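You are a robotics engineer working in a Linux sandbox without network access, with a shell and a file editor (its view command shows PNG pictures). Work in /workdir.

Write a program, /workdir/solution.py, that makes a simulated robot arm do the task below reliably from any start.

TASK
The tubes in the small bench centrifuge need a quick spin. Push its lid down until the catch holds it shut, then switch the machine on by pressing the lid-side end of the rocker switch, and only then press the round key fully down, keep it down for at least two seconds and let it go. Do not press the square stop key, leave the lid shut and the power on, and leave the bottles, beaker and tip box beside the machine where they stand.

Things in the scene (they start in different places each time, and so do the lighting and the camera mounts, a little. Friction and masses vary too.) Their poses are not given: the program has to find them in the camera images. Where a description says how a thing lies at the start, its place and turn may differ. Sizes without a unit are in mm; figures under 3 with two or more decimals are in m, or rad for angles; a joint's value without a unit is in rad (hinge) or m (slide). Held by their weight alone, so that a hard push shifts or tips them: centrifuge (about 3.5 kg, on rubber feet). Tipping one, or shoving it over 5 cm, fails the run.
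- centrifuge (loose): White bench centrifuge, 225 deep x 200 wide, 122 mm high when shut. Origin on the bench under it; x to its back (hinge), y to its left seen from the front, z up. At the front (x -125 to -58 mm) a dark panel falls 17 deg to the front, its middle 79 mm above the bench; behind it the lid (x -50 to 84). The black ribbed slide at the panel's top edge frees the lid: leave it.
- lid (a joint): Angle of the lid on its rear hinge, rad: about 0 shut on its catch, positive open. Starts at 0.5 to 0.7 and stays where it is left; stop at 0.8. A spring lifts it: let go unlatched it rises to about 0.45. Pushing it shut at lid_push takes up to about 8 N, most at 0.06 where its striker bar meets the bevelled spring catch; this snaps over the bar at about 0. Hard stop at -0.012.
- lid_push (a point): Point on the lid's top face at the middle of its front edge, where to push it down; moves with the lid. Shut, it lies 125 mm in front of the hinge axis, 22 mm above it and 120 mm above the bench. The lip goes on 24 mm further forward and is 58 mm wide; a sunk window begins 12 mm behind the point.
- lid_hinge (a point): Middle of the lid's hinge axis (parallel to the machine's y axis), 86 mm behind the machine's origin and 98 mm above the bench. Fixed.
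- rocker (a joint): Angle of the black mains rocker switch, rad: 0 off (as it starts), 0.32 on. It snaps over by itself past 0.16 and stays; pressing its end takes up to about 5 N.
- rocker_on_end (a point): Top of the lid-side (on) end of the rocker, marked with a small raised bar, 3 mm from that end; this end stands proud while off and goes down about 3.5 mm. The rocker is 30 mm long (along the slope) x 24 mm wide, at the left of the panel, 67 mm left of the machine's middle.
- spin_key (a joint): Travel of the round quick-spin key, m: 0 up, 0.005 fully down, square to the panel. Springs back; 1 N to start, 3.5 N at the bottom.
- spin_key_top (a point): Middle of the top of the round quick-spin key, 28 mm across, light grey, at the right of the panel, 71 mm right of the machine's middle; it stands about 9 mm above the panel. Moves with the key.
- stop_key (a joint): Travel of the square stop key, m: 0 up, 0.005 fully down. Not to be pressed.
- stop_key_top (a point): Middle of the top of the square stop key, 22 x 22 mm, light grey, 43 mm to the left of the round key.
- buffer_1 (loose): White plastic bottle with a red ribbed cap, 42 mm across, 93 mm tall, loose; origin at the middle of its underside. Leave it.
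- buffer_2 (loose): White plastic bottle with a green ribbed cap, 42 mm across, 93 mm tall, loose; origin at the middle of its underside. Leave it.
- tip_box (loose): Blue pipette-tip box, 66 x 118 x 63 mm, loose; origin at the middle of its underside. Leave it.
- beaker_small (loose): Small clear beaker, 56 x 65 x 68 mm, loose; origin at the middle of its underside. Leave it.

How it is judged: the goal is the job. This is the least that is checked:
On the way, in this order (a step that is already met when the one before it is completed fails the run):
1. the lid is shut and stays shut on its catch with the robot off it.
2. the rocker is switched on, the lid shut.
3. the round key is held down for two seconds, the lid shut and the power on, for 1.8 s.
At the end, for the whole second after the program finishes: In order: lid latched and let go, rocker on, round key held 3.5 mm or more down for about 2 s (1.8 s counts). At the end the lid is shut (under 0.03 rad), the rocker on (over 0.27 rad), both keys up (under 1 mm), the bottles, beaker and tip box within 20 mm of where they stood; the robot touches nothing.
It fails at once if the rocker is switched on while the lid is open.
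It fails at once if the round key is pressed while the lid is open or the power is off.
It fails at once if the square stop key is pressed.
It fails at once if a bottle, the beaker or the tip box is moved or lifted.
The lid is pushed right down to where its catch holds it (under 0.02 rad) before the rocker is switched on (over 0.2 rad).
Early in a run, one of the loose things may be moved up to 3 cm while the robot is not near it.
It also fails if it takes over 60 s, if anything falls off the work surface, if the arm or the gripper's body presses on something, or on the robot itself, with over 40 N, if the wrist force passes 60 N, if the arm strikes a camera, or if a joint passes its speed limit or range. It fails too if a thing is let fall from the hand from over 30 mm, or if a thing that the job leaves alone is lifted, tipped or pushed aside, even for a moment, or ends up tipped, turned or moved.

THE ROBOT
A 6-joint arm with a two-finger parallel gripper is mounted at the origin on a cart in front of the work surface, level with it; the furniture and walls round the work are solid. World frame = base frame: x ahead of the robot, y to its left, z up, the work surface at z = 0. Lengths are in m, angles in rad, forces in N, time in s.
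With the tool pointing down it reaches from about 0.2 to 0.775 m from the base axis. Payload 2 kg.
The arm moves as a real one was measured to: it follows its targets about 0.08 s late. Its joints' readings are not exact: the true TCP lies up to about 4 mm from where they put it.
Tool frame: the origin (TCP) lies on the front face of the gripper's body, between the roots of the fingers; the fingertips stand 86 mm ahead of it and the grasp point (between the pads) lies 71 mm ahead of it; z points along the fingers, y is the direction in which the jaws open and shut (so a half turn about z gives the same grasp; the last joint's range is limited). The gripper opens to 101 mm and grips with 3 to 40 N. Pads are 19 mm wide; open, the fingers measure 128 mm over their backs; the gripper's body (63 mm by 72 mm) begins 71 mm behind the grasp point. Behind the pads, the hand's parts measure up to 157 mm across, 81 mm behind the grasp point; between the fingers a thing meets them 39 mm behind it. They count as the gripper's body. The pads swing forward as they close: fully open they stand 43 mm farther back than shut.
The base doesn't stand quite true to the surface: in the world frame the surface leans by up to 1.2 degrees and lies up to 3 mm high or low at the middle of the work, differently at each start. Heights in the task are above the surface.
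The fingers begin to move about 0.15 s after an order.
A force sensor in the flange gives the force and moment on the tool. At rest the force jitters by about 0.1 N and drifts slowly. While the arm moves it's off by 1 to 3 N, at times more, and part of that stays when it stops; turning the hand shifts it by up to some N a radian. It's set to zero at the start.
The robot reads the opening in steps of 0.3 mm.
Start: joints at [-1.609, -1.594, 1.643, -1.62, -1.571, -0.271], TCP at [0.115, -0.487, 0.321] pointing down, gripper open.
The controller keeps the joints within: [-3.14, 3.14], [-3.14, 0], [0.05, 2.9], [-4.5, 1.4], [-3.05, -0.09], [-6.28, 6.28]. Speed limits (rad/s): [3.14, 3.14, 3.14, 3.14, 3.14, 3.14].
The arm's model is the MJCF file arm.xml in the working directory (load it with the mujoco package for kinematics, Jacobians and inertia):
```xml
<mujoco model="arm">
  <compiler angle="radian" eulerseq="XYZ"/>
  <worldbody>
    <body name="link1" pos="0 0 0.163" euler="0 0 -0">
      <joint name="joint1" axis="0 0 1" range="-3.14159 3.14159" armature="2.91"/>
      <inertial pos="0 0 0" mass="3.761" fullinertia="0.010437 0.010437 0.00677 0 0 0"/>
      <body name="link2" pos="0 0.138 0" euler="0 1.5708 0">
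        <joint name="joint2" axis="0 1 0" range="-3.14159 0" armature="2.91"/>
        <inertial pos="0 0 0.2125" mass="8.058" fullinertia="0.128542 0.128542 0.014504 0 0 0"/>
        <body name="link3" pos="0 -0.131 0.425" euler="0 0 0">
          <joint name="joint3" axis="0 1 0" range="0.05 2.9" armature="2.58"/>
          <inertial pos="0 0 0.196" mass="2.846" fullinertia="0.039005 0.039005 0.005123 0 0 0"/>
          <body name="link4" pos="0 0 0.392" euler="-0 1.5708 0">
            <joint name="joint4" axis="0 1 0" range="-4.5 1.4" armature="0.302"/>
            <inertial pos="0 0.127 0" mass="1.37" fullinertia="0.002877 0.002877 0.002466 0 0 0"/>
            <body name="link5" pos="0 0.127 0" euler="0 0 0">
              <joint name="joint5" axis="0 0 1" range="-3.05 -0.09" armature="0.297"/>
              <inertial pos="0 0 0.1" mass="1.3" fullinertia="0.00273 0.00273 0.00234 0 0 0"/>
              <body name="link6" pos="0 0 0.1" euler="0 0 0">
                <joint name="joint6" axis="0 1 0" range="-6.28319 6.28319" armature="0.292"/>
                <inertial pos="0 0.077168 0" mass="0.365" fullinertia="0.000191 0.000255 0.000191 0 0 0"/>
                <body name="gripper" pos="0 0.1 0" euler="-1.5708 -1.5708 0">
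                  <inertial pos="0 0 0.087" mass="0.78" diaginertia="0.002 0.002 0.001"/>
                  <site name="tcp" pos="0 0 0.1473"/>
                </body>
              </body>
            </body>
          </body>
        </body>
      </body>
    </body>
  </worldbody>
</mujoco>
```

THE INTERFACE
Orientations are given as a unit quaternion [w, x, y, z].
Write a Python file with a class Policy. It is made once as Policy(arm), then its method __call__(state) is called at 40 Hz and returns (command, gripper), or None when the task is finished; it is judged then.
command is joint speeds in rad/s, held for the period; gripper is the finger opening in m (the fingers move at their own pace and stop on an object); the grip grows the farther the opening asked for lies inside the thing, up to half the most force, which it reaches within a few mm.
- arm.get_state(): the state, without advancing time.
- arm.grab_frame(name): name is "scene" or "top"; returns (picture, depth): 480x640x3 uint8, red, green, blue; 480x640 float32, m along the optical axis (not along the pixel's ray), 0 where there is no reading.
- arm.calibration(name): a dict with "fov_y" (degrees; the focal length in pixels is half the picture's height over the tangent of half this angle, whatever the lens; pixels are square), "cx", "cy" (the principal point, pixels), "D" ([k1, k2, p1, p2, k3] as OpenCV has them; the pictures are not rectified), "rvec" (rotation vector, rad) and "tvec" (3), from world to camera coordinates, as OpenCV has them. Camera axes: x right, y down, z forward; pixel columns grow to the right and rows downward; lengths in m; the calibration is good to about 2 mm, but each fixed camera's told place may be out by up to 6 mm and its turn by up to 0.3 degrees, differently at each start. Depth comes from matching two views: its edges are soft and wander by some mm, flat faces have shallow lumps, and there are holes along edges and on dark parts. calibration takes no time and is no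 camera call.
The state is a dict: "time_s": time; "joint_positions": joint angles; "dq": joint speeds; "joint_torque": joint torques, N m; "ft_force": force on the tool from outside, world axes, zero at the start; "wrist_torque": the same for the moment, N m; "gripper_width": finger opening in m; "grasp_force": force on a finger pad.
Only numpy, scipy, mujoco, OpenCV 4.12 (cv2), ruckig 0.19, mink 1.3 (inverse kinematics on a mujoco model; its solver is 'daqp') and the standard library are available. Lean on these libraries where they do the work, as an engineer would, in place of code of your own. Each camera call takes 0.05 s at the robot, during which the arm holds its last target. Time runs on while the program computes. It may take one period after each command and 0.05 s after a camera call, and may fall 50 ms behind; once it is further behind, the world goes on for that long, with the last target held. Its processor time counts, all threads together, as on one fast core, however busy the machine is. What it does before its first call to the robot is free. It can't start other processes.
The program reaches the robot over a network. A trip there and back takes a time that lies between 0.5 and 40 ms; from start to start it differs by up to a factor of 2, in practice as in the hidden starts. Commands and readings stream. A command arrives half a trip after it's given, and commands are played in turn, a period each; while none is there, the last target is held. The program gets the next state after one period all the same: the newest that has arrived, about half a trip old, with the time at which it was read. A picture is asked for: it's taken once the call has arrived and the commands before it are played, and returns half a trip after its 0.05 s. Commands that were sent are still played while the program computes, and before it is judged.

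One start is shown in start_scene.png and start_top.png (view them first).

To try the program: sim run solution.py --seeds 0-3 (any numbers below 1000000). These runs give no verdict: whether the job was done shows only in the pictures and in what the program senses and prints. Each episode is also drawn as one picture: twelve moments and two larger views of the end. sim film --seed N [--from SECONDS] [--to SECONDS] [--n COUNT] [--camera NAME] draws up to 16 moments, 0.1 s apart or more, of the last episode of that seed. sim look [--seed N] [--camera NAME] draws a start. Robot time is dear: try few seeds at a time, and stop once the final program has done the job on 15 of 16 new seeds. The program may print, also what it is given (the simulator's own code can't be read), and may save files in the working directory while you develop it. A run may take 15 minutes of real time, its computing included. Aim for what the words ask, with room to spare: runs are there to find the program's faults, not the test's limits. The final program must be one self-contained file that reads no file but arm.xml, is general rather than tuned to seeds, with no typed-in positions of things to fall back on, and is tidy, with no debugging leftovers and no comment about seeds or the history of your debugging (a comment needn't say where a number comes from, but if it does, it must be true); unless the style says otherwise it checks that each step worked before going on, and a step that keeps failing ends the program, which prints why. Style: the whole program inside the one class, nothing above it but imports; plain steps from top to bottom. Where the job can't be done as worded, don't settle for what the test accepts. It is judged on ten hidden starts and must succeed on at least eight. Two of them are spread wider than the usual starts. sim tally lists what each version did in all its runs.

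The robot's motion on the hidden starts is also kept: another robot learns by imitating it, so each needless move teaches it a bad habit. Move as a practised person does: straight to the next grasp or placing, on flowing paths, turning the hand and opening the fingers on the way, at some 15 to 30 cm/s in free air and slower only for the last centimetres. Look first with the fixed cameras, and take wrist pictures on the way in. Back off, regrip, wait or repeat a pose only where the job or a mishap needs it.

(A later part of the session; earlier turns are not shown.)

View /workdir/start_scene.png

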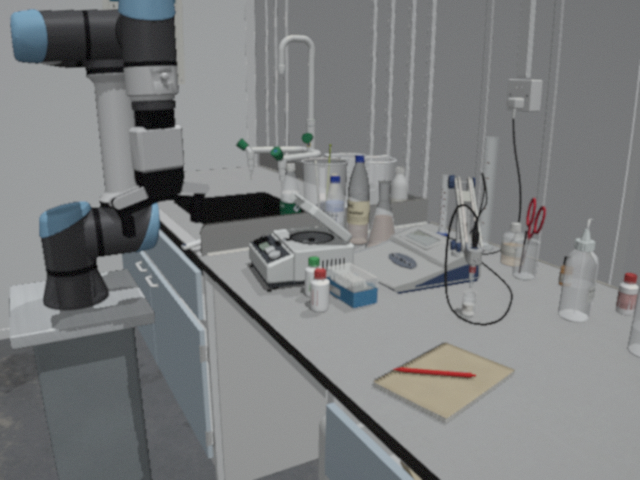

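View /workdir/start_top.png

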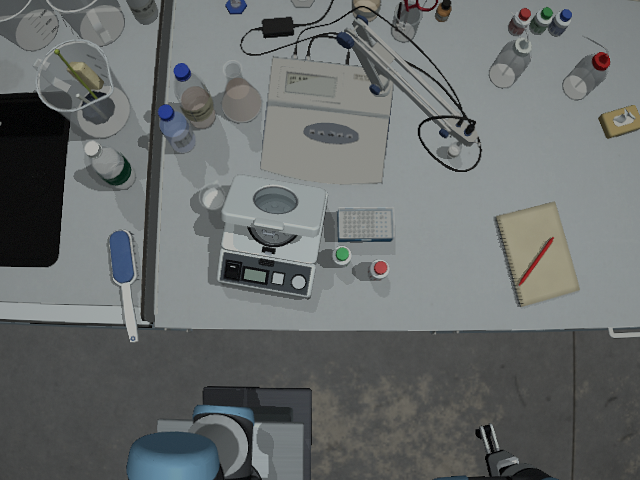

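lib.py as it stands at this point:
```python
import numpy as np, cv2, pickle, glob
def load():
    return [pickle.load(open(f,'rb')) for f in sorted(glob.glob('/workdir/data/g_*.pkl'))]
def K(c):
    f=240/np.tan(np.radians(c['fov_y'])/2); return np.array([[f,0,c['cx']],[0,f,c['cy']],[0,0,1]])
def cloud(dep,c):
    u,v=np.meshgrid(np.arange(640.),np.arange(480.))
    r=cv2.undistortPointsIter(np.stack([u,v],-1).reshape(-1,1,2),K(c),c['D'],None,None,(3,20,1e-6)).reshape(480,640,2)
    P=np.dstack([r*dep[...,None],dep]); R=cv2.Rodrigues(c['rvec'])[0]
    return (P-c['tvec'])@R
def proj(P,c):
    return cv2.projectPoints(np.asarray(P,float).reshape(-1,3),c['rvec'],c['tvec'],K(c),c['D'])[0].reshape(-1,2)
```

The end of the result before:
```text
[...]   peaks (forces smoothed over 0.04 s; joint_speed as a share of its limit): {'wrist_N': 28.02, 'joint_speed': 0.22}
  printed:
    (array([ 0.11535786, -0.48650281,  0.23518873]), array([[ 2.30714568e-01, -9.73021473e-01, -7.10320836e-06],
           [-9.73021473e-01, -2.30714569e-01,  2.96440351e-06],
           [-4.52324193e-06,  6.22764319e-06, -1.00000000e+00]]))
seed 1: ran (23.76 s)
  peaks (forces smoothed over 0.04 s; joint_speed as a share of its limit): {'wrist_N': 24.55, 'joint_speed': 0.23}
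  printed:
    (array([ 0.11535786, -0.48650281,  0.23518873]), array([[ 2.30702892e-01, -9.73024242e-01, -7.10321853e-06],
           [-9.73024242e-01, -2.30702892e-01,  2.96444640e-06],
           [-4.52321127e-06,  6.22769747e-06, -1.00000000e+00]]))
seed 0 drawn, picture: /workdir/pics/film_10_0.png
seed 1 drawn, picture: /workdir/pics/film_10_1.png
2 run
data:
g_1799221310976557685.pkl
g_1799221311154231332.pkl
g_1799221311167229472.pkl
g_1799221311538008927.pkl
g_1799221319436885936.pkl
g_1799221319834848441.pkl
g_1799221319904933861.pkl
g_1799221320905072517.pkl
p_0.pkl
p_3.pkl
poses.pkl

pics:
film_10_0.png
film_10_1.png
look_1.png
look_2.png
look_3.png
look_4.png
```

View /workdir/pics/film_10_0.png

```bash
cd /workdir; cat > v4.py <<'E'
from lib import *
import mujoco
m=mujoco.MjModel.from_xml_path('arm.xml'); dd=mujoco.MjData(m)
def fk(q):
    dd.qpos[:]=q; mujoco.mj_kinematics(m,dd); R=dd.site_xmat[0].reshape(3,3).copy(); return dd.site_xpos[0]+R[:,2]*.086,R
rows=[];tops=[]
for k in (0,3):
    d=pickle.load(open(f'data/p_{k}.pkl','rb')); r=[];r2=[]
    for p in d['pics'][:4]:
        tip,R=fk(p['st']['joint_positions']); c=d['cal']['scene']; uv=proj(tip,c)[0]; u,v=uv.astype(int); im,dep=p['scene']
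        s=np.s_[v-60:v+40,u-50:u+50]; I=cv2.resize(im[s][...,::-1],None,fx=5,fy=5,interpolation=cv2.INTER_CUBIC)
        z0=(cv2.Rodrigues(c['rvec'])[0]@tip+c['tvec'])[2]
        Z=cv2.applyColorMap(np.clip((dep-z0+.1)/.2*255,0,255).astype(np.uint8),cv2.COLORMAP_TURBO); Z[dep==0]=0; Z=cv2.resize(Z[s],None,fx=5,fy=5,interpolation=0)
        for J in (I,Z): cv2.circle(J,tuple(((uv-[u-50,v-60]+.5)*5).astype(int)),2,(0,0,255),-1)
        r.append(I); r2.append(Z); tops.append(p['top'][0][80:480,100:600,::-1])
    rows+= [np.hstack(r),np.hstack(r2)]
    R,t=d['pose']
    if k==0:
      for i,(tag,st,pc,pa) in enumerate(d['log']):
        if tag in('lid','rock','key') and (i%2==0 or tag=='rock') : print(tag,round(st['time_s'],3),np.round((pa-t)@R*1e3,1),np.round((pc-pa)@R*1e3,1)[2],np.round(st['ft_force']@R,1),round(st['gripper_width'],4))
cv2.imwrite('a.png',np.vstack(rows)); cv2.imwrite('b.png',np.vstack([np.hstack(tops[:4]),np.hstack(tops[4:])]))
E
python v4.py
```

View /workdir/a.png

View /workdir/b.png

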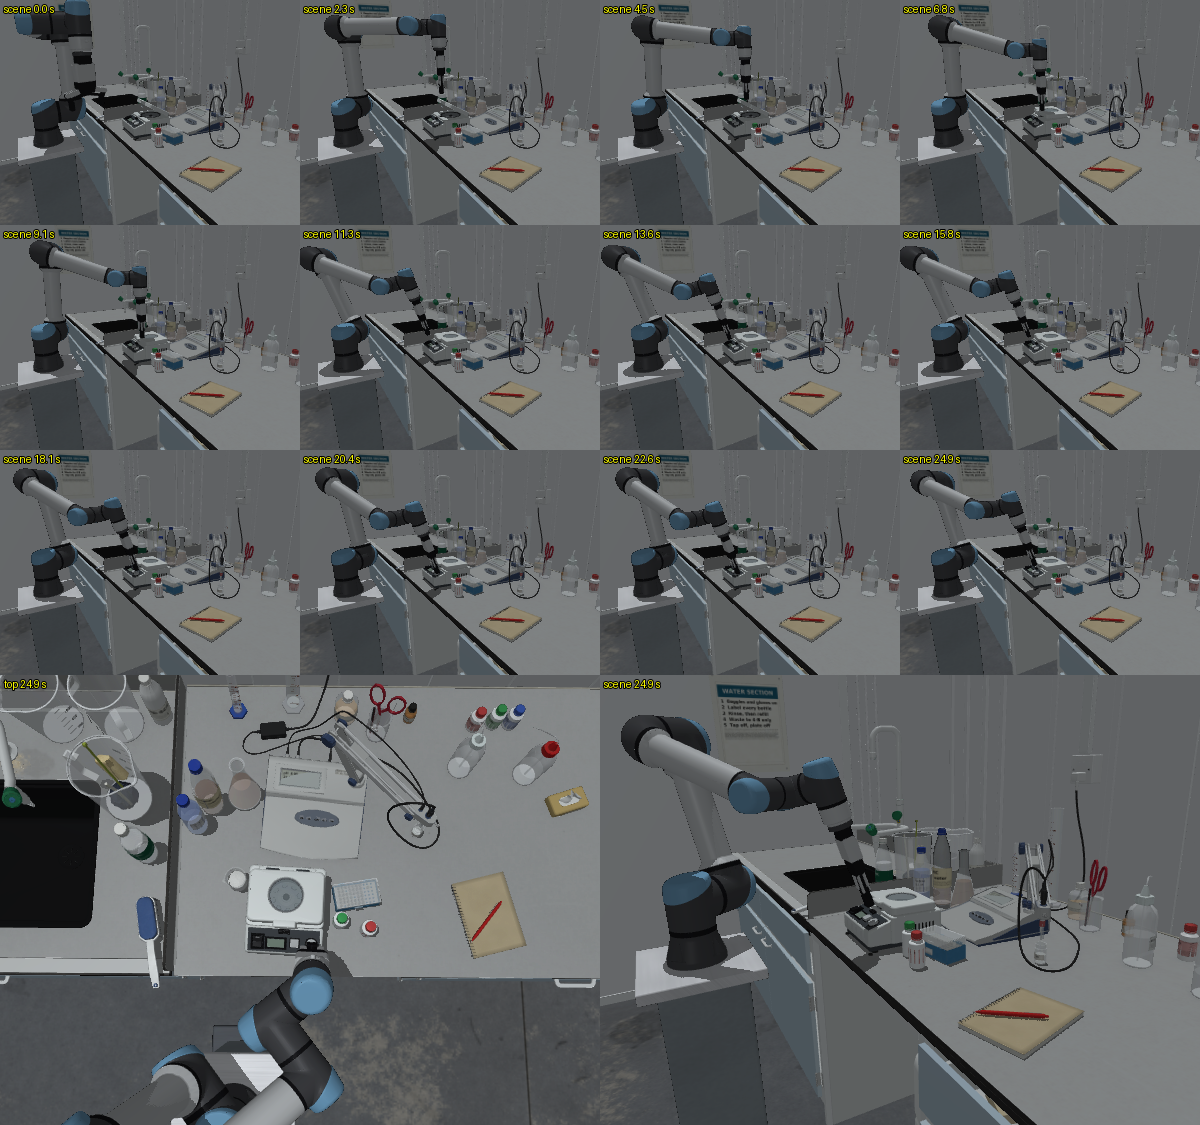

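```text
lid 3.3 [2.400e+00 1.000e-01 2.366e+02] -0.2 [1.3 5.5 0.2] -0.0
lid 3.45 [2.400e+00 1.000e-01 2.366e+02] -1.6 [1.4 6.  0.3] -0.0
lid 3.5 [  2.5   0.  236.2] -3.9 [1.5 6.  0.3] -0.0
lid 3.55 [  2.6   0.  234.7] -6.0 [1.8 6.3 0.1] -0.0
lid 3.6 [  2.8   0.  232.2] -7.7 [ 1.9  5.8 -0.3] -0.0
lid 3.65 [  3.1   0.  228.7] -8.9 [ 1.7  5.8 -0.5] -0.0
lid 3.7 [  3.3   0.  224.5] -9.5 [ 1.5  5.5 -0.6] -0.0
lid 3.75 [  3.6   0.  219.9] -9.5 [ 2.9  6.1 -0. ] -0.0
lid 3.8 [  3.9   0.  215.2] -9.0 [2.3 5.8 0. ] -0.0
lid 3.85 [  4.2   0.  210.6] -8.0 [ 2.1  6.2 -0.6] -0.0
lid 3.9 [  4.4   0.  206.4] -6.5 [ 1.   5.9 -0.2] -0.0
lid 3.95 [  4.6   0.  202.8] -4.4 [ 1.1  5.5 -1.3] -0.0
lid 4.0 [  4.8   0.  200.2] -1.9 [ 1.4  6.  -0.8] -0.0
lid 4.05 [  4.9   0.  198.8] -1.9 [ 1.6  6.3 -0.3] -0.0
lid 4.1 [  4.4  -0.  197.9] -2.5 [ 1.9  6.1 -0.2] -0.0
lid 4.15 [  3.2  -0.  196.7] -2.8 [2.1 5.7 0.4] -0.0
lid 4.2 [  1.6  -0.  195.4] -3.0 [1.7 5.4 0.1] -0.0
lid 4.25 [ -0.   -0.  193.9] -3.0 [ 1.8  5.3 -0.2] -0.0
lid 4.3 [ -1.7  -0.  192.4] -3.1 [2.  6.  0.1] -0.0
lid 4.35 [ -3.3  -0.  190.9] -3.2 [1.7 5.9 0.4] -0.0
lid 4.4 [ -4.9  -0.  189.3] -3.2 [1.6 6.  0.6] -0.0
lid 4.45 [ -6.4  -0.  187.8] -3.3 [2.8 5.5 1.5] 0.0
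lid 4.5 [ -7.8  -0.  186.3] -3.5 [3.9 6.  1.7] 0.0
lid 4.55 [ -9.3  -0.  184.7] -3.6 [4.9 6.  1.1] 0.0
lid 4.6 [-10.7  -0.  183. ] -3.7 [5.  5.6 1.1] 0.0
lid 4.65 [-12.2  -0.  181.3] -3.7 [5.1 5.2 1.1] 0.0
lid 4.7 [-13.6  -0.  179.6] -3.8 [4.9 5.3 0.5] 0.0
lid 4.75 [-15.   -0.  177.8] -3.8 [5.1 6.2 1.3] 0.0
lid 4.8 [-16.3  -0.  176.1] -3.9 [5.2 6.1 1.4] 0.0
lid 4.85 [-17.6  -0.  174.3] -3.9 [5.5 5.9 1.5] 0.0
lid 4.9 [-18.9  -0.  172.5] -4.0 [4.9 5.9 1.5] 0.0
lid 4.95 [-20.2  -0.  170.6] -4.0 [4.9 5.3 1.1] 0.0
lid 5.0 [-21.4  -0.  168.8] -4.1 [4.8 5.3 1.7] 0.0
lid 5.05 [-22.6  -0.  166.9] -4.2 [4.6 5.9 1.5] 0.0
lid 5.1 [-23.8  -0.  165. ] -4.2 [5.5 6.4 1.4] 0.0
lid 5.15 [-24.9  -0.  163.1] -4.3 [5.6 5.9 2.2] 0.0
lid 5.2 [-26.   -0.  161.2] -4.3 [5.5 6.2 1.9] 0.0
lid 5.25 [-27.1  -0.  159.2] -4.4 [5.5 6.5 1.1] 0.0
lid 5.3 [-28.1  -0.  157.2] -4.4 [5.4 5.7 2.2] 0.0
lid 5.35 [-29.1  -0.  155.2] -4.5 [5.5 5.4 2.1] 0.0
lid 5.4 [-30.   -0.  153.2] -4.5 [5.5 5.5 2.1] 0.0
lid 5.45 [-31.   -0.  151.2] -4.5 [5.8 5.7 2.2] 0.0
lid 5.5 [-31.9  -0.  149.2] -4.6 [5.7 5.6 2.4] 0.0
lid 5.55 [-3.270e+01 -1.000e-01  1.471e+02] -4.6 [6.1 5.9 2.9] 0.0
lid 5.6 [-3.35e+01 -1.00e-01  1.45e+02] -4.7 [5.3 6.6 2.5] 0.0
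lid 5.65 [-3.43e+01 -1.00e-01  1.43e+02] -4.7 [5.8 6.1 2.3] 0.0
lid 5.7 [-3.510e+01 -1.000e-01  1.409e+02] -4.8 [5.6 5.9 2.6] 0.0
lid 5.75 [-3.580e+01 -1.000e-01  1.388e+02] -4.0 [6.1 6.9 3. ] 0.0
lid 5.8 [-36.4  -0.  136.7] -2.4 [5.9 5.8 2.7] 0.0
lid 5.85 [-3.670e+01 -1.000e-01  1.355e+02] -1.7 [5.5 5.8 3. ] 0.0
lid 5.9 [-3.690e+01 -1.000e-01  1.348e+02] -1.5 [4.4 6.1 3.4] 0.0
lid 5.95 [-3.700e+01 -1.000e-01  1.342e+02] -1.4 [3.2 6.3 3.6] 0.0
lid 6.0 [-3.700e+01 -1.000e-01  1.337e+02] -1.4 [1.9 5.7 4.4] 0.0
lid 6.05 [-3.710e+01 -1.000e-01  1.332e+02] -1.4 [1.9 6.  4.6] 0.0
lid 6.1 [-3.720e+01 -1.000e-01  1.327e+02] -1.4 [0.4 6.5 6.7] 0.0
lid 6.15 [-3.730e+01 -1.000e-01  1.322e+02] -1.4 [-0.4  6.5  6.8] 0.0
lid 6.2 [-3.740e+01 -1.000e-01  1.317e+02] -1.4 [-1.6  6.8  7.4] 0.0
lid 6.25 [-3.740e+01 -1.000e-01  1.312e+02] -1.4 [-2.4  6.8  7.8] 0.0
lid 6.3 [-3.750e+01 -1.000e-01  1.307e+02] -1.4 [-3.2  6.5  7.7] 0.0
lid 6.35 [-3.760e+01 -1.000e-01  1.302e+02] -1.4 [-4.3  6.4  7.9] 0.0
lid 6.4 [-3.770e+01 -1.000e-01  1.296e+02] -1.3 [-5.1  6.8  8.8] 0.0
lid 6.45 [-3.780e+01 -1.000e-01  1.291e+02] -1.3 [-5.7  6.6  8.9] 0.0
lid 6.5 [-3.790e+01 -1.000e-01  1.286e+02] -1.3 [-6.1  6.4  9.3] 0.0
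lid 6.55 [-3.790e+01 -1.000e-01  1.281e+02] -1.3 [-6.9  6.9  9.6] 0.0
lid 6.6 [-3.800e+01 -1.000e-01  1.276e+02] -1.3 [-7.6  6.9  9.9] 0.0
lid 6.65 [-3.81e+01 -1.00e-01  1.27e+02] -1.2 [-8.3  6.8 10.4] 0.0
lid 6.7 [-3.810e+01 -1.000e-01  1.265e+02] -1.2 [-8.8  6.3 10.7] 0.0
lid 6.75 [-3.81e+01 -1.00e-01  1.26e+02] -1.2 [-6.2  6.5  7.9] 0.0
lid 6.8 [-3.800e+01 -1.000e-01  1.255e+02] -1.2 [-6.2  6.6  7.2] 0.0
lid 6.85 [-3.80e+01 -1.00e-01  1.25e+02] -1.2 [-6.3  6.5  7.3] 0.0
lid 6.9 [-3.800e+01 -1.000e-01  1.245e+02] -1.2 [-5.9  6.2  6.8] 0.0
lid 6.95 [-3.800e+01 -1.000e-01  1.239e+02] -1.1 [-5.4  6.5  7.1] 0.0
lid 7.0 [-3.800e+01 -1.000e-01  1.234e+02] -1.1 [-4.9  6.1  6.6] 0.0
lid 7.05 [-3.790e+01 -1.000e-01  1.229e+02] -1.1 [-4.9  5.8  6.1] 0.0
lid 7.1 [-3.790e+01 -1.000e-01  1.224e+02] -1.1 [-4.8  5.9  6.2] 0.0
lid 7.15 [-3.790e+01 -1.000e-01  1.219e+02] -1.1 [-4.3  6.1  6. ] 0.0
lid 7.2 [-3.790e+01 -1.000e-01  1.214e+02] -1.1 [-4.7  5.7  5.2] 0.0
lid 7.25 [-3.780e+01 -1.000e-01  1.209e+02] -1.1 [-4.9  5.7  6. ] 0.0
lid 7.3 [-3.790e+01 -1.000e-01  1.204e+02] -1.1 [-5.6  5.5  6. ] 0.0
lid 7.35 [-3.800e+01 -1.000e-01  1.199e+02] -1.1 [-5.7  5.5  6.4] 0.0
lid 7.4 [-3.800e+01 -1.000e-01  1.194e+02] -1.1 [-6.   5.6  6.6] 0.0
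lid 7.45 [-3.800e+01 -1.000e-01  1.189e+02] -1.1 [-5.3  5.8  6.6] 0.0
lid 7.5 [-3.800e+01 -1.000e-01  1.184e+02] -1.1 [-6.6  5.9  6.9] 0.0
lid 7.55 [-3.800e+01 -1.000e-01  1.179e+02] -1.1 [-7.4  5.9  8. ] 0.0
lid 7.6 [-3.810e+01 -1.000e-01  1.174e+02] -1.1 [-8.1  6.3  9.1] 0.0
lid 7.65 [-3.810e+01 -1.000e-01  1.169e+02] -1.1 [-8.9  6.1 10.3] 0.0
lid 7.7 [-3.820e+01 -1.000e-01  1.165e+02] -1.2 [-9.6  6.3 11.6] 0.0
lid 7.75 [-3.82e+01 -1.00e-01  1.16e+02] -1.2 [-10.6   6.2  13.1] 0.0
lid 7.8 [-3.820e+01 -1.000e-01  1.156e+02] -1.3 [-11.6   6.7  14.4] 0.0
lid 7.85 [-38.3  -0.2 115.1] -1.3 [-12.5   7.2  15. ] 0.0
lid 7.9 [-38.3  -0.2 114.6] -1.3 [-13.1   7.   16.1] 0.0
lid 7.95 [-38.3  -0.2 114.2] -1.1 [-13.5   7.1  17.3] 0.0
lid 8.0 [-38.4  -0.2 113.8] -0.7 [-14.3   7.3  18.3] 0.0
lid 8.05 [-38.4  -0.2 113.6] -0.5 [-14.5   7.4  18.4] 0.0
lid 8.1 [-38.4  -0.2 113.5] -0.5 [-14.6   7.2  18.7] 0.0
lid 8.15 [-38.4  -0.2 113.5] -0.5 [-14.6   7.3  18.7] 0.0
lid 8.2 [-38.4  -0.2 113.5] -0.5 [-14.5   7.3  18.4] 0.0
rock 11.45 [-92.1  67.  105. ] -0.2 [0.5 5.5 1.2] -0.0
rock 11.575 [-92.1  67.  105. ] -0.4 [0.5 5.4 1.2] -0.0
rock 11.6 [-92.1  67.  104.9] -0.6 [0.3 5.6 1.4] -0.0
rock 11.625 [-92.1  67.  104.9] -0.7 [0.4 5.4 1.2] -0.0
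rock 11.65 [-92.   67.  104.7] -0.7 [0.5 5.3 1.3] -0.0
rock 11.675 [-92.   67.  104.6] -0.8 [0.4 5.2 1.2] -0.0
rock 11.7 [-91.9  67.  104.4] -0.8 [0.2 5.3 1. ] -0.0
rock 11.725 [-91.9  67.  104.2] -0.8 [0.3 5.2 1.3] -0.0
rock 11.75 [-91.8  67.  104. ] -0.8 [0.6 5.6 1.2] -0.0
rock 11.775 [-91.8  67.  103.8] -0.8 [0.5 5.7 1. ] -0.0
rock 11.8 [-91.7  67.  103.6] -0.8 [0.4 5.6 1. ] -0.0
rock 11.825 [-91.6  67.  103.4] -0.8 [0.4 5.5 1.1] -0.0
rock 11.85 [-91.6  67.  103.2] -0.8 [0.2 5.3 1.5] -0.0
rock 11.875 [-91.5  67.  103.1] -0.8 [0.3 5.4 1.3] -0.0
rock 11.9 [-91.5  67.  102.9] -0.8 [0.3 5.7 1.4] -0.0
rock 11.925 [-91.4  67.  102.7] -0.8 [0.5 5.4 1.3] -0.0
rock 11.95 [-91.4  67.  102.5] -0.8 [0.5 5.3 1.3] -0.0
rock 11.975 [-91.3  67.  102.3] -0.8 [0.5 5.1 1.3] -0.0
rock 12.0 [-91.2  67.  102.1] -0.8 [0.8 5.  0.9] -0.0
rock 12.025 [-91.2  67.  101.9] -0.8 [0.8 5.2 1.1] -0.0
rock 12.05 [-91.1  67.  101.7] -0.8 [0.6 5.3 1.2] -0.0
rock 12.075 [-91.1  67.  101.5] -0.8 [0.7 5.5 1. ] -0.0
rock 12.1 [-91.   67.  101.3] -0.8 [0.8 5.6 0.9] -0.0
rock 12.125 [-90.9  67.  101.1] -0.8 [0.8 5.4 1.1] -0.0
rock 12.15 [-90.9  67.  100.9] -0.8 [0.5 5.5 1. ] -0.0
rock 12.175 [-90.8  67.  100.8] -0.8 [0.3 5.5 1.2] -0.0
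rock 12.2 [-90.8  67.  100.6] -0.8 [0.6 5.8 1.2] -0.0
rock 12.225 [-90.7  67.  100.4] -0.8 [0.4 5.7 1.7] -0.0
rock 12.25 [-90.7  67.  100.2] -0.8 [0.6 5.8 1.3] -0.0
rock 12.275 [-90.6  67.  100. ] -0.8 [0.5 5.7 1.2] -0.0
rock 12.3 [-90.5  67.   99.8] -0.8 [0.5 5.8 1.6] -0.0
rock 12.325 [-90.5  67.   99.6] -0.8 [0.7 5.5 1.3] -0.0
rock 12.35 [-90.4  67.   99.4] -0.8 [0.7 5.4 1.4] -0.0
rock 12.375 [-90.4  67.   99.2] -0.8 [0.3 5.4 1.3] -0.0
rock 12.4 [-90.3  67.   99. ] -0.8 [0.5 5.3 1.6] -0.0
rock 12.425 [-90.2  67.   98.8] -0.8 [0.3 5.5 1.7] -0.0
rock 12.45 [-90.2  67.   98.7] -0.8 [0.4 5.5 1.8] -0.0
rock 12.475 [-90.1  67.   98.5] -0.8 [0.2 5.6 1.6] -0.0
rock 12.5 [-90.1  67.   98.3] -0.8 [0.3 5.8 1.8] -0.0
rock 12.525 [-90.   67.   98.1] -0.8 [0.3 5.6 1.8] -0.0
rock 12.55 [-90.   67.   97.9] -0.8 [0.5 5.8 1.9] -0.0
rock 12.575 [-89.9  67.   97.7] -0.8 [0.4 5.9 1.9] -0.0
rock 12.6 [-89.8  67.   97.5] -0.8 [0.3 5.9 1.9] -0.0
rock 12.625 [-89.8  67.   97.3] -0.8 [0.4 5.9 1.7] -0.0
rock 12.65 [-89.7  67.   97.1] -0.8 [0.4 6.1 2. ] -0.0
rock 12.675 [-89.7  67.   96.9] -0.8 [0.4 6.1 2.1] -0.0
rock 12.7 [-89.6  67.   96.7] -0.8 [0.2 5.9 2.2] -0.0
rock 12.725 [-89.5  67.   96.5] -0.8 [0.1 5.7 1.8] -0.0
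rock 12.75 [-89.5  67.   96.4] -0.8 [-0.1  5.7  1.8] -0.0
rock 12.775 [-89.4  67.   96.2] -0.8 [0.1 5.9 1.7] -0.0
rock 12.8 [-89.4  67.   96. ] -0.8 [0.3 5.9 1.7] -0.0
rock 12.825 [-89.3  67.   95.8] -0.8 [0.2 6.  1.6] -0.0
rock 12.85 [-89.3  67.   95.6] -0.8 [0.5 6.1 1.7] -0.0
rock 12.875 [-89.2  67.   95.4] -0.8 [0.5 6.  1.4] -0.0
rock 12.9 [-89.1  67.   95.2] -0.8 [0.8 6.1 1.5] -0.0
rock 12.925 [-89.1  67.   95. ] -0.8 [0.6 5.8 1.7] -0.0
rock 12.95 [-89.   67.   94.8] -0.8 [0.4 6.  1.9] -0.0
rock 12.975 [-89.   67.   94.6] -0.8 [0.7 5.7 1.5] -0.0
rock 13.0 [-88.9  67.   94.4] -0.8 [0.5 5.4 1.6] -0.0
rock 13.025 [-88.8  67.   94.3] -0.8 [0.1 5.8 1.7] -0.0
rock 13.05 [-88.8  67.   94.1] -0.8 [0.2 5.8 1.7] -0.0
rock 13.075 [-88.7  67.   93.9] -0.8 [0.4 6.1 1.6] -0.0
rock 13.1 [-88.7  67.   93.7] -0.8 [0.4 5.8 1.5] -0.0
rock 13.125 [-88.6  67.   93.5] -0.8 [0.6 6.  1.7] -0.0
rock 13.15 [-88.6  67.   93.3] -0.8 [0.2 5.8 1.6] -0.0
rock 13.175 [-88.5  67.   93.1] -0.8 [0.3 5.9 1.5] -0.0
rock 13.2 [-88.4  67.   92.9] -0.8 [0.2 5.6 1.7] -0.0
rock 13.225 [-88.4  67.   92.7] -0.8 [0.5 5.7 1.5] -0.0
rock 13.25 [-88.3  67.   92.5] -0.8 [0.7 6.  1.6] -0.0
rock 13.275 [-88.3  67.   92.3] -0.8 [0.5 5.9 1.4] -0.0
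rock 13.3 [-88.2  67.   92.2] -0.8 [0.5 6.1 1.6] -0.0
rock 13.325 [-88.1  67.   92. ] -0.8 [0.7 6.  1.3] -0.0
rock 13.35 [-88.1  67.   91.8] -0.8 [0.8 5.9 1.5] -0.0
rock 13.375 [-88.   67.   91.6] -0.8 [0.6 6.1 1.6] -0.0
rock 13.4 [-88.   67.   91.4] -0.8 [0.5 5.6 1.6] -0.0
rock 13.425 [-87.9  67.   91.2] -0.8 [0.6 5.6 1.3] -0.0
rock 13.45 [-87.8  67.   91. ] -0.8 [0.2 5.5 2.6] -0.0
rock 13.475 [-87.7  67.   90.9] -0.8 [-0.5  5.9  3.8] 0.0
rock 13.5 [-87.7  67.   90.7] -0.9 [-0.9  6.2  4.8] 0.0
rock 13.525 [-87.5  67.   90.6] -0.9 [-1.2  6.4  5.6] 0.0
rock 13.55 [-87.4  66.9  90.5] -1.0 [-1.8  6.6  7. ] 0.0
rock 13.575 [-87.3  67.   90.3] -1.1 [1.4 6.1 3.5] 0.0
rock 13.6 [-87.3  67.   90.1] -1.0 [1.  5.6 2.2] 0.0
rock 13.625 [-87.3  67.   89.9] -1.0 [1.2 5.8 2.2] 0.0
rock 13.65 [-87.2  67.   89.6] -0.9 [1.5 5.9 2.4] 0.0
rock 13.675 [-87.1  67.   89.5] -1.0 [1.5 5.8 3.2] 0.0
rock 13.7 [-87.   67.   89.3] -1.0 [1.2 6.  3.6] 0.0
rock 13.725 [-86.9  66.9  89.2] -1.1 [0.9 6.3 4.6] 0.0
rock 13.75 [-86.8  66.9  89.1] -1.1 [2.2 6.3 3.8] 0.0
rock 13.775 [-86.8  66.9  88.8] -1.1 [1.  5.9 1.4] 0.0
rock 13.8 [-86.9  67.   88.5] -0.9 [0.7 5.6 0.9] -0.0
rock 13.825 [-86.9  67.   88.2] -0.8 [0.9 5.9 0.5] -0.0
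rock 13.85 [-86.9  67.   88. ] -0.8 [0.7 6.1 0.7] -0.0
rock 13.875 [-86.8  67.   87.8] -0.8 [0.6 5.8 1.7] -0.0
rock 13.9 [-86.8  67.   87.6] -0.8 [-1.5  6.4  4.6] 0.0
rock 13.925 [-86.7  67.   87.5] -0.9 [-4.3  6.9  7.9] 0.0
rock 13.95 [-86.6  66.9  87.4] -0.8 [-7.3  7.3 11.7] 0.0
rock 13.975 [-86.6  66.9  87.3] -0.7 [-9.8  7.7 15.5] 0.0
rock 14.0 [-86.5  66.9  87.2] -0.6 [-12.2   8.2  18.2] 0.0
rock 14.025 [-86.5  66.9  87.2] -0.6 [-13.3   8.3  19.3] 0.0
rock 14.05 [-86.5  66.9  87.1] -0.6 [-13.8   8.7  19.7] 0.0
rock 14.075 [-86.5  66.9  87.1] -0.6 [-13.9   8.8  19.8] 0.0
rock 14.1 [-86.5  66.9  87.1] -0.5 [-14.2   8.8  19.6] 0.0
rock 14.125 [-86.4  66.9  87.2] -0.6 [-13.8   8.7  19.5] 0.0
rock 14.15 [-86.4  66.9  87.2] -0.6 [-13.8   8.6  19.4] 0.0
rock 14.175 [-86.4  66.9  87.2] -0.6 [-13.8   8.7  19.4] 0.0
rock 14.2 [-86.4  66.9  87.2] -0.6 [-13.7   8.8  19.3] 0.0
rock 14.225 [-86.4  66.9  87.2] -0.6 [-13.7   8.7  19.2] 0.0
key 16.15 [-103.5  -71.   104.6] -0.2 [0.4 6.  1.1] -0.0
key 16.308 [-103.5  -71.   104.6] -0.6 [0.1 6.  1.2] -0.0
key 16.358 [-103.4  -71.   104.4] -0.7 [0.1 5.9 1.1] -0.0
key 16.408 [-103.3  -71.   104. ] -0.8 [0.2 5.7 1.2] -0.0
key 16.458 [-103.2  -71.   103.7] -0.8 [0.2 5.7 1. ] -0.0
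key 16.508 [-103.1  -71.   103.3] -0.8 [0.1 5.5 0.9] -0.0
key 16.558 [-103.   -71.   102.9] -0.8 [0.3 5.8 0.7] -0.0
key 16.608 [-102.9  -71.   102.5] -0.8 [0.3 5.8 1.2] -0.0
key 16.658 [-102.8  -71.   102.1] -0.8 [0.2 5.9 1.3] -0.0
key 16.708 [-102.6  -71.   101.7] -0.8 [0.2 5.9 1.2] -0.0
key 16.758 [-102.5  -71.   101.4] -0.8 [0.2 5.8 1.4] -0.0
key 16.808 [-102.4  -71.   101. ] -0.8 [0.1 5.9 1.3] -0.0
key 16.858 [-102.3  -71.   100.6] -0.8 [0.4 5.9 1.1] -0.0
key 16.908 [-102.2  -71.   100.2] -0.8 [0.4 5.6 1. ] -0.0
key 16.958 [-102.1  -71.    99.8] -0.8 [0.4 5.7 1.5] -0.0
key 17.008 [-101.9  -71.    99.4] -0.8 [0.2 5.6 1.3] -0.0
key 17.058 [-101.8  -71.    99.1] -0.8 [0.2 5.6 1.4] -0.0
key 17.108 [-101.7  -71.    98.7] -0.8 [0.2 5.7 1.4] -0.0
key 17.158 [-101.6  -71.    98.3] -0.8 [0.4 6.  1.5] -0.0
key 17.208 [-101.5  -71.    97.9] -0.8 [0.1 6.3 1.2] -0.0
key 17.258 [-101.3  -71.    97.5] -0.8 [0.1 5.6 1.2] -0.0
key 17.308 [-101.2  -71.    97.2] -0.8 [0.5 5.8 1. ] -0.0
key 17.358 [-101.1  -71.    96.8] -0.8 [0.6 5.6 1. ] -0.0
key 17.408 [-101.   -71.    96.4] -0.8 [0.3 5.7 0.9] -0.0
key 17.458 [-100.9  -71.    96. ] -0.8 [0.6 5.8 1.5] -0.0
key 17.508 [-100.8  -71.    95.6] -0.8 [0.6 5.7 0.9] -0.0
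key 17.558 [-100.6  -71.    95.2] -0.8 [0.4 5.9 1.1] -0.0
key 17.608 [-100.5  -71.    94.9] -0.8 [0.1 6.  1.3] -0.0
key 17.658 [-100.4  -71.    94.5] -0.8 [0.2 5.8 1. ] -0.0
key 17.708 [-100.3  -71.    94.1] -0.8 [0.6 6.1 0.9] -0.0
key 17.758 [-100.2  -71.    93.7] -0.8 [0.5 6.1 1.2] -0.0
key 17.808 [-100.1  -71.    93.3] -0.8 [0.4 6.1 1.4] -0.0
key 17.858 [-99.9 -71.   92.9] -0.8 [0.9 6.2 1.5] -0.0
key 17.908 [-99.8 -71.   92.6] -0.8 [0.6 6.1 1.3] -0.0
key 17.958 [-99.7 -71.   92.2] -0.8 [0.4 6.2 0.9] -0.0
key 18.008 [-99.6 -71.   91.8] -0.8 [0.3 6.1 1.2] -0.0
key 18.058 [-99.5 -71.   91.4] -0.8 [0.6 6.2 1.3] -0.0
key 18.108 [-99.4 -71.   91. ] -0.8 [0.7 6.  1.3] -0.0
key 18.158 [-99.2 -71.   90.6] -0.8 [0.5 5.6 1.3] -0.0
key 18.208 [-99.1 -71.   90.3] -0.8 [0.5 5.8 1.3] -0.0
key 18.258 [-99.  -71.   89.9] -0.8 [0.8 5.6 1.5] -0.0
key 18.308 [-98.9 -71.   89.5] -0.8 [0.7 5.5 1.3] -0.0
key 18.358 [-98.8 -71.   89.1] -0.8 [0.4 5.6 1.4] -0.0
key 18.408 [-98.7 -71.   88.7] -0.8 [0.6 5.3 1.5] -0.0
key 18.458 [-98.5 -71.   88.4] -0.8 [0.2 5.4 1.6] -0.0
key 18.508 [-98.4 -71.   88. ] -0.8 [0.1 5.6 1.4] -0.0
key 18.558 [-98.3 -71.   87.6] -0.8 [0.1 5.4 1.2] -0.0
key 18.608 [-98.2 -71.   87.2] -0.8 [0.5 5.9 1.2] -0.0
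key 18.658 [-98.1 -71.   86.8] -0.8 [0.5 5.5 1.3] -0.0
key 18.708 [-98.  -71.   86.4] -0.8 [0.5 5.2 1.3] -0.0
key 18.758 [-97.8 -71.   86.1] -0.8 [0.6 5.4 1.3] -0.0
key 18.808 [-97.7 -71.   85.7] -0.8 [0.2 5.7 1.9] 0.0
key 18.858 [-97.6 -71.   85.3] -0.8 [-0.1  5.7  2.4] 0.0
key 18.908 [-97.5 -71.   84.9] -0.8 [-0.1  5.5  2.2] 0.0
key 18.958 [-97.4 -71.   84.6] -0.8 [-0.1  5.6  2.5] 0.0
key 19.008 [-97.3 -71.   84.2] -0.8 [-0.6  5.6  2.8] 0.0
key 19.058 [-97.1 -71.   83.8] -0.8 [-0.7  5.7  2.6] 0.0
key 19.108 [-97.  -71.   83.4] -0.8 [-1.   5.6  2.8] 0.0
key 19.158 [-96.9 -71.   83.1] -0.8 [-1.2  5.7  3.1] 0.0
key 19.208 [-96.8 -71.   82.7] -0.8 [-1.2  5.9  3.3] 0.0
key 19.258 [-96.7 -71.   82.3] -0.8 [-1.   5.7  3.4] 0.0
key 19.308 [-96.6 -71.   81.9] -0.8 [-0.9  5.9  3.6] 0.0
key 19.358 [-96.5 -71.   81.5] -0.8 [-1.2  6.3  3.6] 0.0
key 19.408 [-96.3 -71.   81.2] -0.8 [-1.2  6.1  3.9] 0.0
key 19.458 [-96.2 -71.   80.8] -0.7 [-3.9  6.9  8.2] 0.0
key 19.508 [-96.1 -71.1  80.6] -0.5 [-8.4  8.7 14. ] 0.0
key 19.558 [-96.1 -71.1  80.5] -0.4 [-10.    9.1  15.4] 0.0
key 19.608 [-96.1 -71.2  80.5] -0.4 [-10.2   9.3  15.5] 0.0
key 19.658 [-96.1 -71.2  80.5] -0.4 [-10.2   9.1  15.5] 0.0
key 19.708 [-96.1 -71.2  80.5] -0.4 [-10.2   9.2  15.3] 0.0
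key 19.758 [-96.1 -71.2  80.5] -0.4 [-10.1   9.3  15.2] 0.0
key 19.808 [-96.1 -71.2  80.5] -0.4 [-10.1   9.   15.3] 0.0
key 19.858 [-96.1 -71.2  80.6] -0.4 [-10.    9.3  15.3] 0.0
key 19.908 [-96.1 -71.2  80.6] -0.4 [-10.1   9.   15.1] 0.0
key 19.958 [-96.1 -71.1  80.6] -0.4 [-10.2   9.3  15.2] 0.0
key 20.008 [-96.1 -71.2  80.6] -0.4 [-10.    9.4  15.2] 0.0
key 20.058 [-96.1 -71.2  80.5] -0.4 [-10.2   9.4  15.3] 0.0
key 20.108 [-96.1 -71.2  80.5] -0.4 [-10.    9.3  15.3] 0.0
key 20.158 [-96.1 -71.2  80.5] -0.4 [-10.1   9.4  15.2] 0.0
key 20.208 [-96.1 -71.2  80.6] -0.4 [-10.1   9.2  15.2] 0.0
key 20.258 [-96.1 -71.2  80.5] -0.4 [-10.2   9.3  15.2] 0.0
key 20.308 [-96.1 -71.2  80.6] -0.4 [-10.1   9.3  15.2] 0.0
key 20.358 [-96.1 -71.2  80.5] -0.4 [-10.3   9.3  15.1] 0.0
key 20.408 [-96.1 -71.2  80.6] -0.4 [-10.    9.2  15.2] 0.0
key 20.458 [-96.1 -71.2  80.5] -0.4 [-10.1   9.3  15.2] 0.0
key 20.508 [-96.1 -71.2  80.5] -0.4 [-9.9  9.3 15.2] 0.0
key 20.558 [-96.1 -71.2  80.6] -0.4 [-10.3   9.   15. ] 0.0
key 20.608 [-96.1 -71.2  80.5] -0.4 [-10.2   9.3  15.1] 0.0
key 20.658 [-96.1 -71.1  80.5] -0.4 [-10.1   9.   15.2] 0.0
key 20.708 [-96.1 -71.1  80.6] -0.4 [-9.9  9.2 15. ] 0.0
key 20.758 [-96.1 -71.2  80.6] -0.4 [-10.1   9.3  15.4] 0.0
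key 20.808 [-96.1 -71.2  80.5] -0.4 [-10.1   9.1  15.3] 0.0
key 20.858 [-96.1 -71.2  80.5] -0.4 [-10.1   9.1  15.1] 0.0
key 20.908 [-96.1 -71.1  80.6] -0.4 [-10.1   9.1  15.1] 0.0
key 20.958 [-96.1 -71.2  80.6] -0.4 [-10.1   9.3  15.1] 0.0
key 21.008 [-96.1 -71.2  80.5] -0.4 [-10.2   9.2  15.1] 0.0
key 21.058 [-96.1 -71.2  80.6] -0.4 [-10.1   9.3  15.4] 0.0
key 21.108 [-96.1 -71.1  80.6] -0.4 [-10.2   9.1  15.2] 0.0
key 21.158 [-96.1 -71.1  80.5] -0.4 [-10.1   9.2  15.3] 0.0
key 21.208 [-96.1 -71.2  80.6] -0.4 [-10.1   9.2  15.4] 0.0
key 21.258 [-96.1 -71.2  80.6] -0.4 [-10.    9.2  15.2] 0.0
key 21.308 [-96.1 -71.2  80.5] -0.4 [-10.1   9.1  15.4] 0.0
key 21.358 [-96.1 -71.2  80.6] -0.4 [-10.    9.3  15. ] 0.0
key 21.408 [-96.1 -71.2  80.5] -0.4 [-10.    9.3  15.1] 0.0
```

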